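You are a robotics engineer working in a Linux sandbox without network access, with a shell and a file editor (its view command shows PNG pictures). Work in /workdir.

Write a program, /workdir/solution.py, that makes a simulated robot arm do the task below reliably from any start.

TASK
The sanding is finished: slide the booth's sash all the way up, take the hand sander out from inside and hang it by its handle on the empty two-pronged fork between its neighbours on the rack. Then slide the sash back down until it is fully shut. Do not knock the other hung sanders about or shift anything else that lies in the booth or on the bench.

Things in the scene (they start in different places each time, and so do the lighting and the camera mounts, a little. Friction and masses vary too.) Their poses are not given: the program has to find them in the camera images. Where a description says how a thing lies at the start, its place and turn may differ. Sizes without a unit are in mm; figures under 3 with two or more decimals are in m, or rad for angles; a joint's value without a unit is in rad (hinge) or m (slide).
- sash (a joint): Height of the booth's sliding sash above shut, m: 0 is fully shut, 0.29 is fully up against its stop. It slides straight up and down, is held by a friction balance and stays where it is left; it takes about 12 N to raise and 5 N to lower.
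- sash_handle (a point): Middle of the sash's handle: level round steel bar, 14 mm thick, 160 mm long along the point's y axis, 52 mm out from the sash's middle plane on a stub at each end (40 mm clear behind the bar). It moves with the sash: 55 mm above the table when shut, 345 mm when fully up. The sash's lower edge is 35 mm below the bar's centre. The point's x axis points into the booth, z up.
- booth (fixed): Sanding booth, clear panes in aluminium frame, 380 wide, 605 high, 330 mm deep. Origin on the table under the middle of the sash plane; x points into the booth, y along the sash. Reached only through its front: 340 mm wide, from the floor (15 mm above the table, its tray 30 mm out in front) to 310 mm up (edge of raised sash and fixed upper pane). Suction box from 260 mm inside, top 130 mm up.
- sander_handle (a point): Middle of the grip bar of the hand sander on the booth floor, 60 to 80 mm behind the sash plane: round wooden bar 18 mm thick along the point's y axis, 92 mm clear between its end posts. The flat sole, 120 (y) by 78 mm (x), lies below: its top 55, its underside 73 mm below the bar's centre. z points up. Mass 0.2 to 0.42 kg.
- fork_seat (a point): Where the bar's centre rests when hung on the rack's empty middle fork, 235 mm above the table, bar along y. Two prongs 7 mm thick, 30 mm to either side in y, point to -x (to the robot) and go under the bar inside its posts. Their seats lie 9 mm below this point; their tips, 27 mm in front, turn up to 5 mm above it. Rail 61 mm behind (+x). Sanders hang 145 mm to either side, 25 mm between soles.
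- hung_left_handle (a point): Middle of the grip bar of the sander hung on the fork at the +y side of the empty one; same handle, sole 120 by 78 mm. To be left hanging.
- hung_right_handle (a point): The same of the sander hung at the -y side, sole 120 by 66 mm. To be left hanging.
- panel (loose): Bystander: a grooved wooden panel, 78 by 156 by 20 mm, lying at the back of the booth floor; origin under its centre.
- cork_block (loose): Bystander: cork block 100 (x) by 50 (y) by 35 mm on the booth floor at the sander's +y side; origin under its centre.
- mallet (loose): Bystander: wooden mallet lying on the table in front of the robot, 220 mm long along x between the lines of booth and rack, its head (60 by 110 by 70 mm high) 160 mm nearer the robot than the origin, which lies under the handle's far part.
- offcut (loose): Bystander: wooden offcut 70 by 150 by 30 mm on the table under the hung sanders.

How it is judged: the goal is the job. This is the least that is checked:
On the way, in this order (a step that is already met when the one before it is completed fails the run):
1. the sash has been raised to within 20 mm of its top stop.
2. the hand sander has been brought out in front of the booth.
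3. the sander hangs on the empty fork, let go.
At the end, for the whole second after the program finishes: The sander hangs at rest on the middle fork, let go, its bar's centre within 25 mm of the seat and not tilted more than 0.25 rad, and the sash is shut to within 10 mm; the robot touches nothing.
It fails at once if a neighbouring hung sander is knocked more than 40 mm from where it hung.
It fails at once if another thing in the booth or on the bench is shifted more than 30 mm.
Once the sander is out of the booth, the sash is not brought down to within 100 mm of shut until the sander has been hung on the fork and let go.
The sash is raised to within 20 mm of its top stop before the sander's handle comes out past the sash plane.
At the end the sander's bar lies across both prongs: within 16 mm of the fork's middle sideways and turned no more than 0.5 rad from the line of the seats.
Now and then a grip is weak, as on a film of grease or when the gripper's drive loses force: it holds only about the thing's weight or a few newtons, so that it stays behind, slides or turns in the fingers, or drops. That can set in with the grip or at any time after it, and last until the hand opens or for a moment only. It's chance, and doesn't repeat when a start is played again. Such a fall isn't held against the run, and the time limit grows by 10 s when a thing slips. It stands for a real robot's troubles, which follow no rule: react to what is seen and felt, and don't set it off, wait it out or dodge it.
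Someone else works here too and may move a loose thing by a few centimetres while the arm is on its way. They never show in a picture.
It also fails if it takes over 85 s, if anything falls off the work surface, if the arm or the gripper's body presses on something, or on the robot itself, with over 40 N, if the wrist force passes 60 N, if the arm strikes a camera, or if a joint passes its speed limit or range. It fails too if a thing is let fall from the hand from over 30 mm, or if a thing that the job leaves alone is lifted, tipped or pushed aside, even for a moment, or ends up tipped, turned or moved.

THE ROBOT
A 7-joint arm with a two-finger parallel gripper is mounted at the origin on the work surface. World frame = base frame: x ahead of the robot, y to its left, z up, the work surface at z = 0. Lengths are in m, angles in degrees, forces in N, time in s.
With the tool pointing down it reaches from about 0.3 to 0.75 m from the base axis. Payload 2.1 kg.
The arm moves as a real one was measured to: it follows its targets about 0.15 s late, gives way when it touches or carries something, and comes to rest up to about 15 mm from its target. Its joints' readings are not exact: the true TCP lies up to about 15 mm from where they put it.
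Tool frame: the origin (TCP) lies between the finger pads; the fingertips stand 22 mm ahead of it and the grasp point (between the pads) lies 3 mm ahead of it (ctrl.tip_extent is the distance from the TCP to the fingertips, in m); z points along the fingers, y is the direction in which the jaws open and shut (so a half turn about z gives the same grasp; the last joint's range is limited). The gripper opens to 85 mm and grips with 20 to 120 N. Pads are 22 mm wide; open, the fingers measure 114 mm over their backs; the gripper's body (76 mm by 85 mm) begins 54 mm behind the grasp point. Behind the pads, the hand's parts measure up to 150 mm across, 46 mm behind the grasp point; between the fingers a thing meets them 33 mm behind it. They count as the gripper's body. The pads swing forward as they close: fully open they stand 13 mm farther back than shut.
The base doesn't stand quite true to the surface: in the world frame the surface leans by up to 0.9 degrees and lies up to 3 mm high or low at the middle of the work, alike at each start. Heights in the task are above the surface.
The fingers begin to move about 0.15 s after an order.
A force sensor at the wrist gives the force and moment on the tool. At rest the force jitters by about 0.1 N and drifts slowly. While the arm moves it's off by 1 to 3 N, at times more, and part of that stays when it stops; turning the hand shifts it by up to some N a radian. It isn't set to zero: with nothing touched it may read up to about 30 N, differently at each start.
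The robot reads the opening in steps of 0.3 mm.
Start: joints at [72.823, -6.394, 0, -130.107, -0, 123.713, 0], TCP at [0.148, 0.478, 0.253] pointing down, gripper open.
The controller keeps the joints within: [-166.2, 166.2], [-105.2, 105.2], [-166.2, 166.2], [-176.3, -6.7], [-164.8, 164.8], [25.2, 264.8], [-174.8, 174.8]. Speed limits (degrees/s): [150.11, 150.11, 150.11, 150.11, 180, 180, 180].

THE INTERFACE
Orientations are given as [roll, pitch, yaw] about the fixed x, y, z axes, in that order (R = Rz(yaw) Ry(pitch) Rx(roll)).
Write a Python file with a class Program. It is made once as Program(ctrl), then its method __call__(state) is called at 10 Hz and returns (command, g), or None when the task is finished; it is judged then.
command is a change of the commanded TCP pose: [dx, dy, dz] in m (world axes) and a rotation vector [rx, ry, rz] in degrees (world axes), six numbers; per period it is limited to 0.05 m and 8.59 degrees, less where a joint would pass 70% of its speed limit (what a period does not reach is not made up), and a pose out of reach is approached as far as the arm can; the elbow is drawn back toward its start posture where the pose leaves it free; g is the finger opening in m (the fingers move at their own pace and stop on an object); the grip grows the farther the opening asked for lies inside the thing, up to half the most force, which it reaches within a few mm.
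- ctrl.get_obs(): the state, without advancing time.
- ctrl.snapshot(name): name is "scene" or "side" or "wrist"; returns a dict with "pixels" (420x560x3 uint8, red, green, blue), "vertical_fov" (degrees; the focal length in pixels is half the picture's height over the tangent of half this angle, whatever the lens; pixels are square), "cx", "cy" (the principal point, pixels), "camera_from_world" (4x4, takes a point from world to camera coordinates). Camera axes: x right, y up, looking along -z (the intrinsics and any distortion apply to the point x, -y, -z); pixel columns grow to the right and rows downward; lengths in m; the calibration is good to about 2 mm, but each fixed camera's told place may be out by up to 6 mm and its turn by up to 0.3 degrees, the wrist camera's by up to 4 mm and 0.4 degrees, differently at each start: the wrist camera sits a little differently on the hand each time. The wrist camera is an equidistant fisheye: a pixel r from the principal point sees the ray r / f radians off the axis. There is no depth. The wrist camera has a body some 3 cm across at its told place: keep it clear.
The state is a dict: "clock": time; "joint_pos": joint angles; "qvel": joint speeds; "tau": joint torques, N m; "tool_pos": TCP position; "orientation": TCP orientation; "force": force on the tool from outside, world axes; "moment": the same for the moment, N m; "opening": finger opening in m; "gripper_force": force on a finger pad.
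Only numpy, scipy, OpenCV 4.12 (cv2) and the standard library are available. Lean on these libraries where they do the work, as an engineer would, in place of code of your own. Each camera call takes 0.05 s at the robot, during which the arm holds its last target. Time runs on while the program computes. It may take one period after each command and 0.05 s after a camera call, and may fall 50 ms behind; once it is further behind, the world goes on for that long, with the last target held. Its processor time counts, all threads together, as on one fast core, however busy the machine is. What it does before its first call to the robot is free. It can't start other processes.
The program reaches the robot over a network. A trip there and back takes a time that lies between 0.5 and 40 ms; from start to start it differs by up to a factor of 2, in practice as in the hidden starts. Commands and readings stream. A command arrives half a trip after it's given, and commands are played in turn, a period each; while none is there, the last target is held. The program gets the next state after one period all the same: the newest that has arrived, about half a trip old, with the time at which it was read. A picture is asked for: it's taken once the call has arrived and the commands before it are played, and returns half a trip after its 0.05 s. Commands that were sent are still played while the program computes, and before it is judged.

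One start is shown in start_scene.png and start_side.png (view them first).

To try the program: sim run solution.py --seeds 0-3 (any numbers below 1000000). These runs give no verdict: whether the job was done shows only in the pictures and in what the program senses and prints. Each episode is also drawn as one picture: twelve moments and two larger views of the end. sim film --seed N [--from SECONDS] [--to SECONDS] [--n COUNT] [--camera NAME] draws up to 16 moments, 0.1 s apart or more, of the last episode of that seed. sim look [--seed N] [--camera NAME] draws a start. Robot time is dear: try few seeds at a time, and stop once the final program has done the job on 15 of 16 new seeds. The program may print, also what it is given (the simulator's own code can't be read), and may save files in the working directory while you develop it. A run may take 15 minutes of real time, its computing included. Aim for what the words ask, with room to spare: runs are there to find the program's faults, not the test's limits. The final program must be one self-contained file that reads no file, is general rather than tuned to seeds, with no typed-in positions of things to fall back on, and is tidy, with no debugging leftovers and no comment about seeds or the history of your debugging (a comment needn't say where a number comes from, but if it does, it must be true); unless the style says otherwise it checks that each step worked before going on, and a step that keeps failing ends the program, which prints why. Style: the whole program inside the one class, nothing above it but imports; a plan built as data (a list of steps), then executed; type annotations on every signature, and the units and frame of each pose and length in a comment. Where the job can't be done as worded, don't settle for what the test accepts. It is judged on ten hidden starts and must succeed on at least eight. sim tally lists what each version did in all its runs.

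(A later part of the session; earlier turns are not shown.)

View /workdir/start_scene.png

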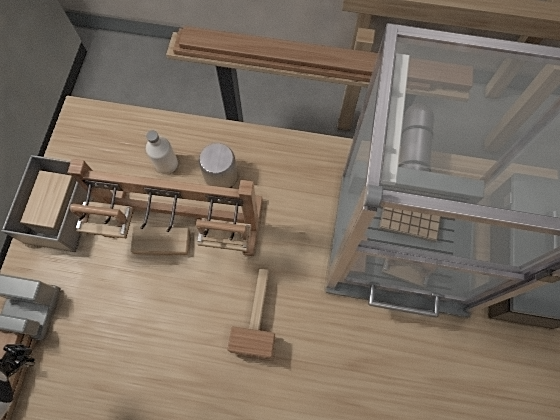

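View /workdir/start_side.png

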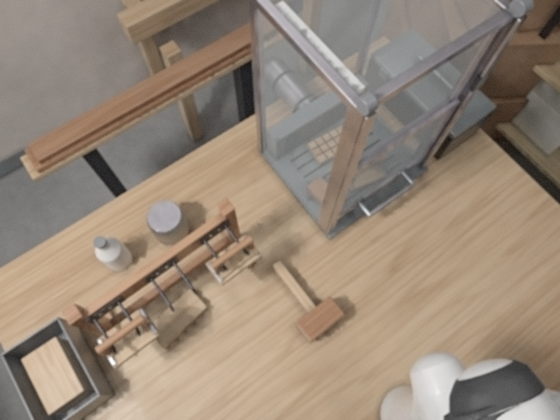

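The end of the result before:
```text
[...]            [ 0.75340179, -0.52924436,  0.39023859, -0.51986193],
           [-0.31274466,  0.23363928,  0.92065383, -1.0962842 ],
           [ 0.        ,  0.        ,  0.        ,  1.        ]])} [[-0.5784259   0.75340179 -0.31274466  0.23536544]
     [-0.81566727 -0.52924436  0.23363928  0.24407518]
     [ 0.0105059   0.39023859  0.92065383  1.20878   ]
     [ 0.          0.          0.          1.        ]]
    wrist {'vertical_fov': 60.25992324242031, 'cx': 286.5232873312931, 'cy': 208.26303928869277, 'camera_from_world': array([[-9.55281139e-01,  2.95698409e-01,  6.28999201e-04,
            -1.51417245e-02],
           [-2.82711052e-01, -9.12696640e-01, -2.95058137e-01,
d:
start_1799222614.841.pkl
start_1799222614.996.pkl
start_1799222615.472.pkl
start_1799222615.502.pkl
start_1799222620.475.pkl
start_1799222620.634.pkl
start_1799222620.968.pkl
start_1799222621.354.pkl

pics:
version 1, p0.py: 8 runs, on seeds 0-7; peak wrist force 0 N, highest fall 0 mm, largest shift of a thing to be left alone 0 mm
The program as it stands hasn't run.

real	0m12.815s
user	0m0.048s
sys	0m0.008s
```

```bash
cd /workdir; cat > v.py <<'E'
import pickle,glob,cv2,numpy as np
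fs=sorted(glob.glob('d/start*'))
os_=[pickle.load(open(f,'rb')) for f in fs]
for n in ['scene','side','wrist']:
    ims=[o[n]['pixels'][:,:,::-1] for o in os_]
    cv2.imwrite(f'm_{n}.png',np.vstack([np.hstack(ims[0:3]),np.hstack(ims[3:6]),np.hstack(ims[5:8])]))
cv2.imwrite('big.png',cv2.resize(os_[0]['scene']['pixels'][:,:,::-1],None,fx=3,fy=3,interpolation=cv2.INTER_CUBIC))
E
python3 v.py; tail -5 p0.log; sim look --seed 0; ls pics
```

View /workdir/m_scene.png

View /workdir/m_side.png

View /workdir/m_wrist.png

View /workdir/big.png

```text
             1.00000000e+00]])} [[-9.55281139e-01 -2.82711052e-01 -8.66741362e-02  1.11071157e-01]
     [ 2.95698409e-01 -9.12696640e-01 -2.82041298e-01  4.09245153e-01]
     [ 6.28999201e-04 -2.95058137e-01  9.55479095e-01  3.72080838e-01]
     [ 0.00000000e+00  0.00000000e+00  0.00000000e+00  1.00000000e+00]]
8 run
picture: /workdir/pics/look_1.png
look_1.png
```

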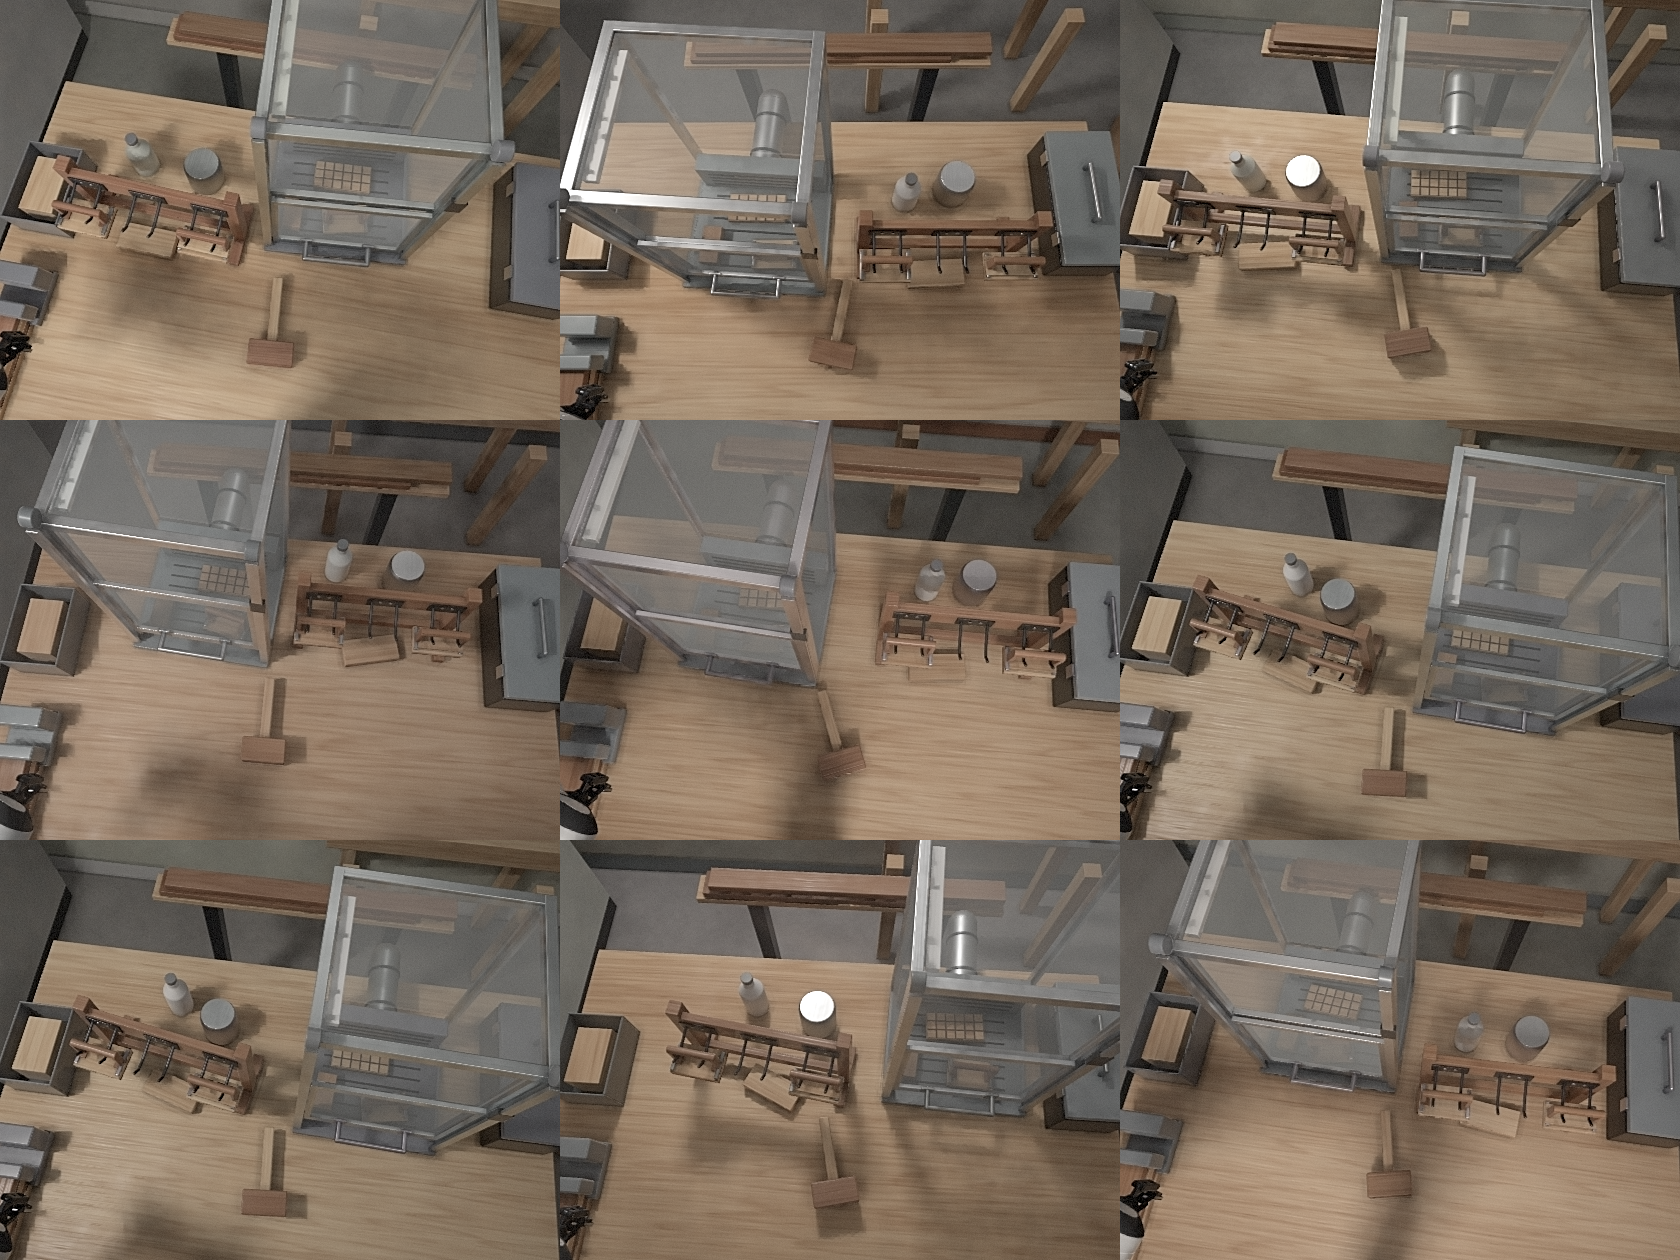

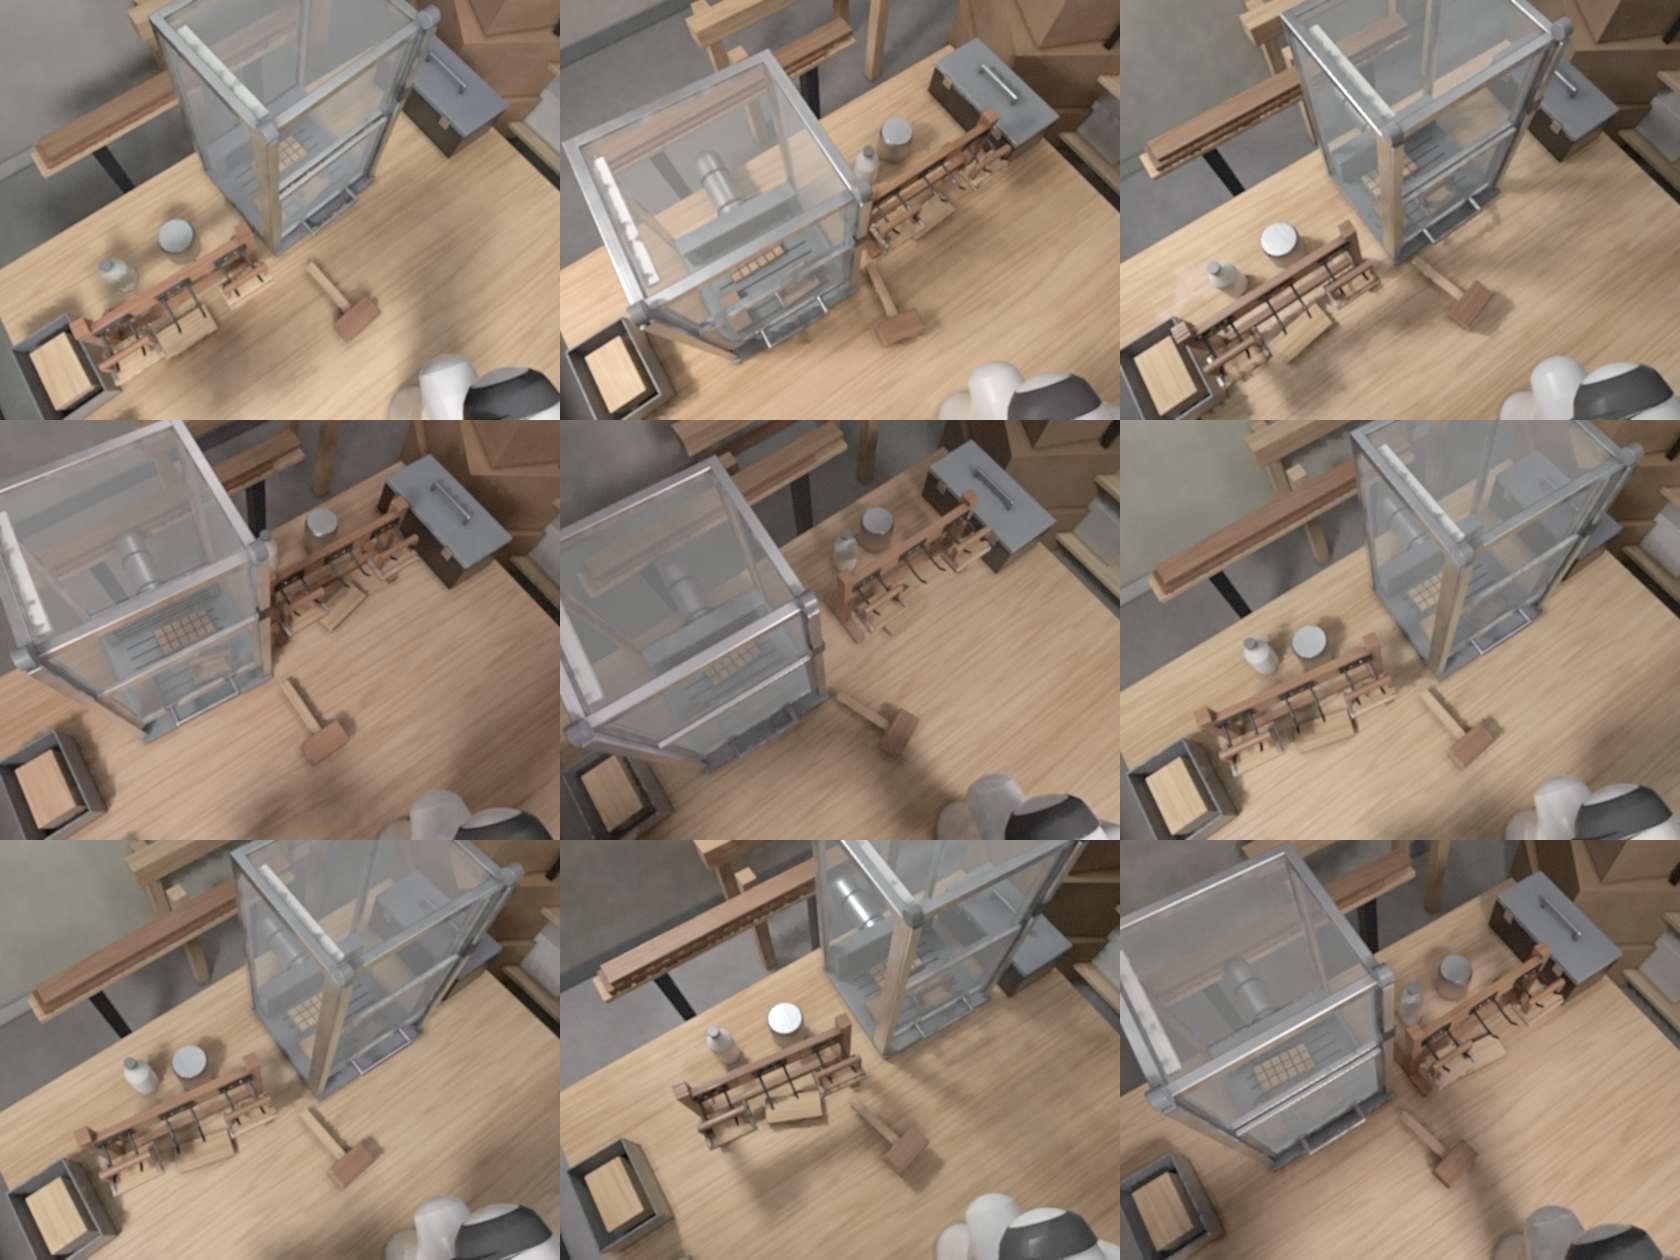

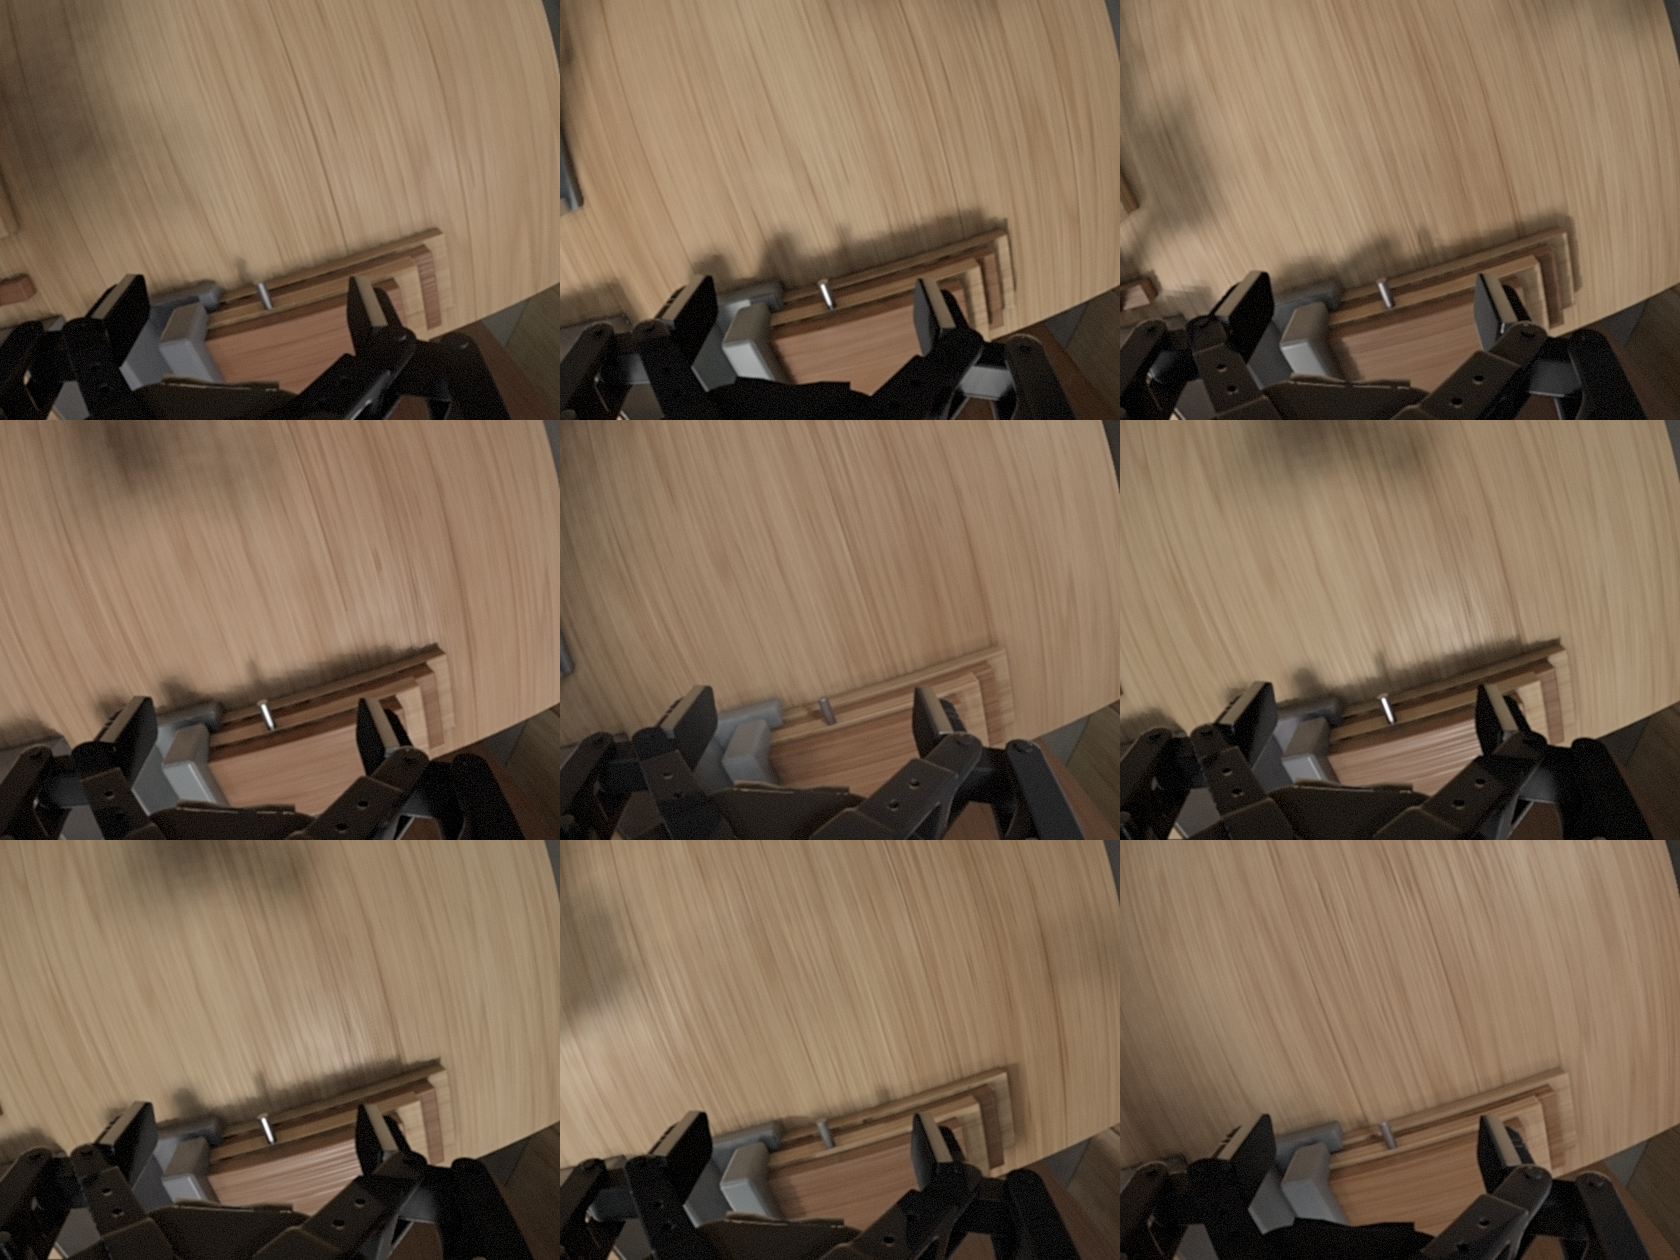

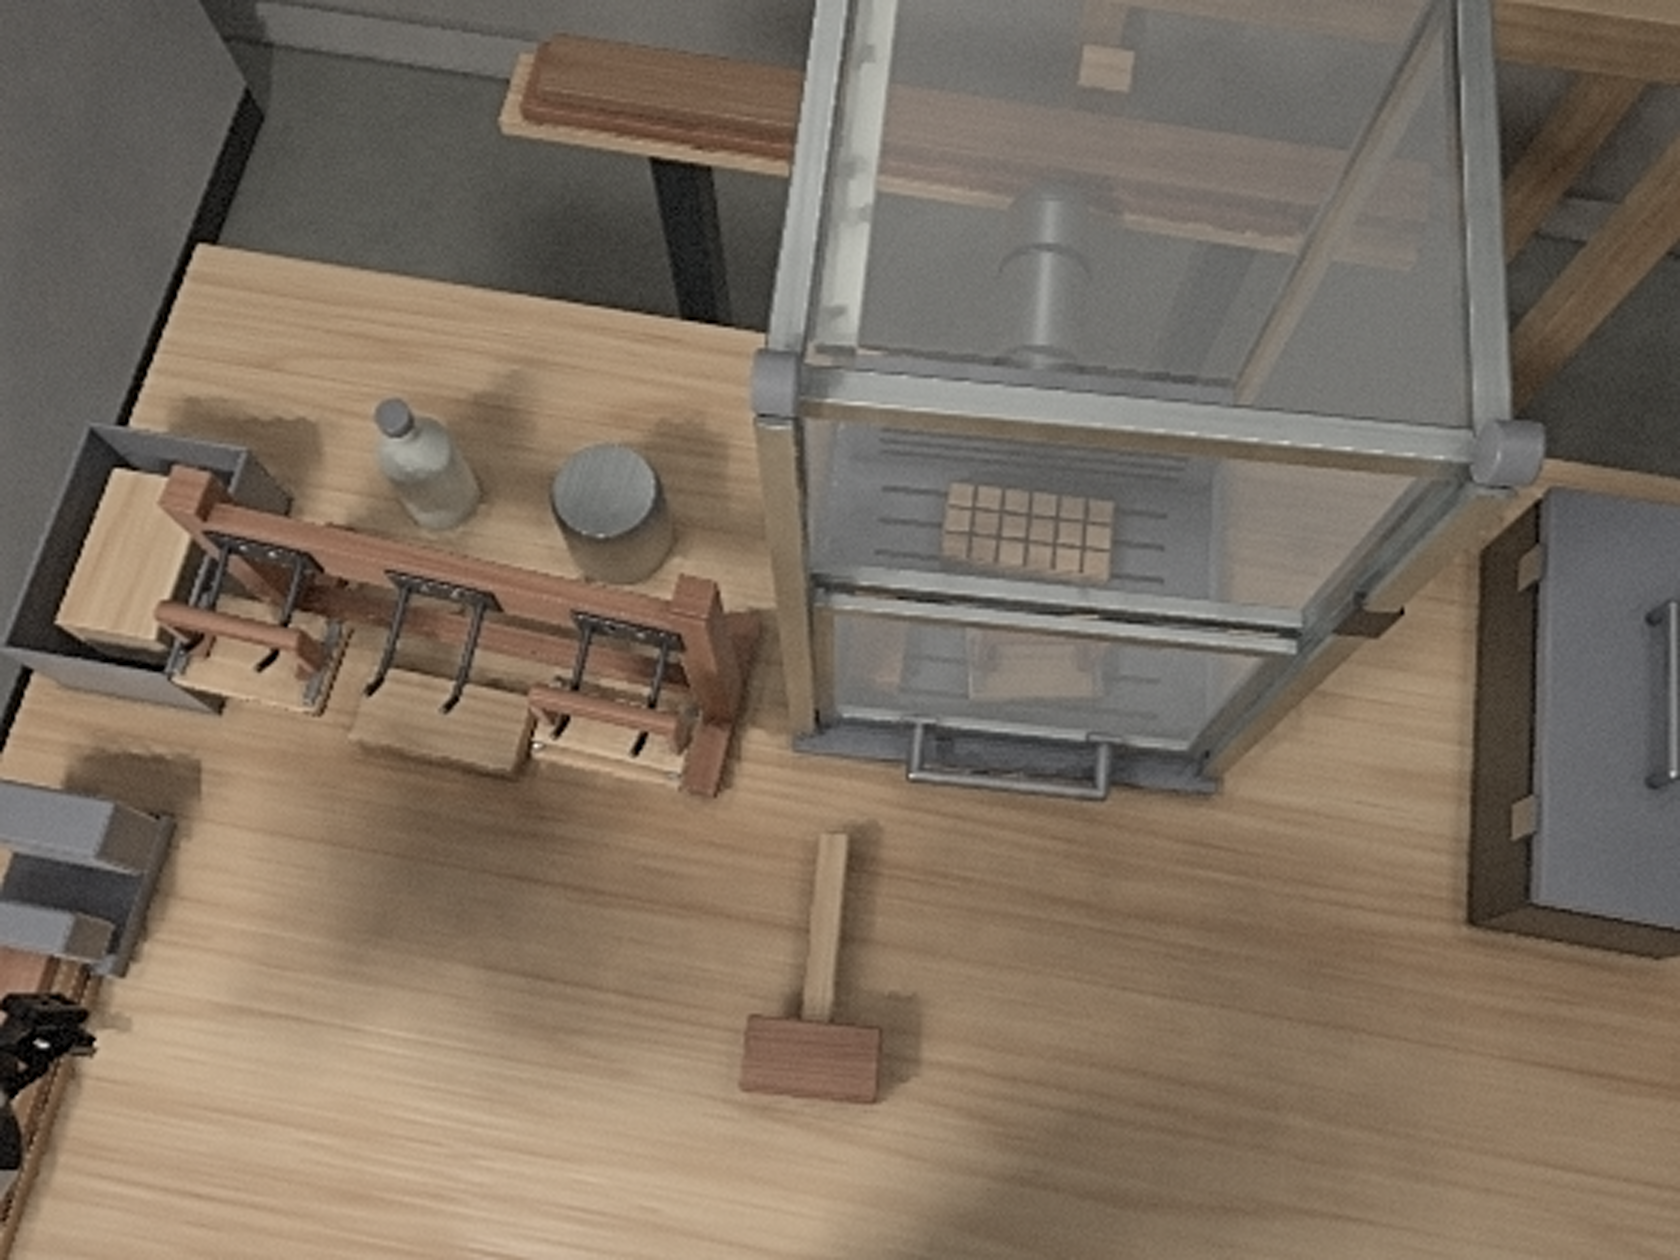

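```bash
cd /workdir; cat > u.py <<'E'
import pickle,glob,cv2,numpy as np
from scipy.spatial.transform import Rotation as Ro
def proj(s,P,fish=False):
    T=s['camera_from_world']; c=P@T[:3,:3].T+T[:3,3]
    f=210/np.tan(np.radians(s['vertical_fov'])/2)
    x,y,z=c[...,0],-c[...,1],-c[...,2]
    if fish:
        r=np.hypot(x,y)+1e-12; k=f*np.arctan2(r,z)/r
    else: k=f/z
    return np.stack([s['cx']+k*x,s['cy']+k*y],-1)
def ray(s,uv,fish=False):
    T=np.linalg.inv(s['camera_from_world']); f=210/np.tan(np.radians(s['vertical_fov'])/2)
    x,y=(uv[0]-s['cx'])/f,(uv[1]-s['cy'])/f
    if fish:
        r=np.hypot(x,y); d=np.array([x/r*np.sin(r),-y/r*np.sin(r),-np.cos(r)])
    else: d=np.array([x,-y,-1]); d/=np.linalg.norm(d)
    return T[:3,3],T[:3,:3]@d
def onz(s,uv,z,fish=False):
    o,d=ray(s,uv,fish); return o+d*(z-o[2])/d[2]
def tri(*rs):
    A=sum(np.eye(3)-np.outer(d,d) for o,d in rs); b=sum((np.eye(3)-np.outer(d,d))@o for o,d in rs)
    return np.linalg.solve(A,b)
def starts(): return [pickle.load(open(f,'rb')) for f in sorted(glob.glob('d/start*'))]
def ortho(s,z,res=0.001):
    xs=np.arange(0.8,0.45,-res); ys=np.arange(0.55,-0.55,-res)
    X,Y=np.meshgrid(xs,ys,indexing='ij'); uv=proj(s,np.stack([X,Y,X*0+z],-1)).astype(np.float32)
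    return cv2.remap(s['pixels'][:,:,::-1].copy(),uv[...,0],uv[...,1],cv2.INTER_CUBIC)
E
python3 -c "
from u import *
S=starts()
for o in S: print(np.linalg.inv(o['scene']['camera_from_world'])[:3,3])
rows=[]
for i in (0,1):
  for z in (0.055,0.235):
    rows.append(np.hstack([ortho(S[i][n],z) for n in ('scene','side')]))
cv2.imwrite('big.png',np.vstack(rows))
cv2.imwrite('big2.png',cv2.resize(S[0]['side']['pixels'][:,:,::-1],None,fx=3,fy=3,interpolation=cv2.INTER_CUBIC))
"; grep -A3 'scene {' p0.log | grep '\[\[.*\]$' | tail -8
```

View /workdir/big.png

View /workdir/big2.png

```text
[ 0.2283527  -0.05929632  1.24252843]
[ 0.24506529 -0.03177696  1.26659466]
[ 0.24429947 -0.04722038  1.26784299]
[ 0.22587427 -0.03796434  1.28097013]
[ 0.24186816 -0.02213681  1.26755669]
[ 0.23208976 -0.05013902  1.26676641]
[ 0.21980316 -0.05506243  1.24194639]
[ 0.22747548 -0.043747    1.27348554]
           [ 0.        ,  0.        ,  0.        ,  1.        ]])} [[ 0.08170713  0.95009381 -0.30107424  0.22587427]
           [ 0.        ,  0.        ,  0.        ,  1.        ]])} [[ 0.17786222  0.93371656 -0.31070631  0.2283527 ]
           [ 0.        ,  0.        ,  0.        ,  1.        ]])} [[ 1.16058631e-03  9.53089418e-01 -3.02686659e-01  2.45065288e-01]
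           [ 0.        ,  0.        ,  0.        ,  1.        ]])} [[ 0.08852356  0.94939351 -0.30135616  0.24429947]
           [ 0.        ,  0.        ,  0.        ,  1.        ]])} [[ 0.09370533  0.95324267 -0.28731121  0.24186816]
           [ 0.        ,  0.        ,  0.        ,  1.        ]])} [[ 0.13204589  0.93760321 -0.32165838  0.23208976]
           [ 0.        ,  0.        ,  0.        ,  1.        ]])} [[ 0.14431134  0.94006437 -0.30895505  0.22747548]
           [ 0.        ,  0.        ,  0.        ,  1.        ]])} [[ 0.06260295  0.94407757 -0.32372582  0.21980316]
```

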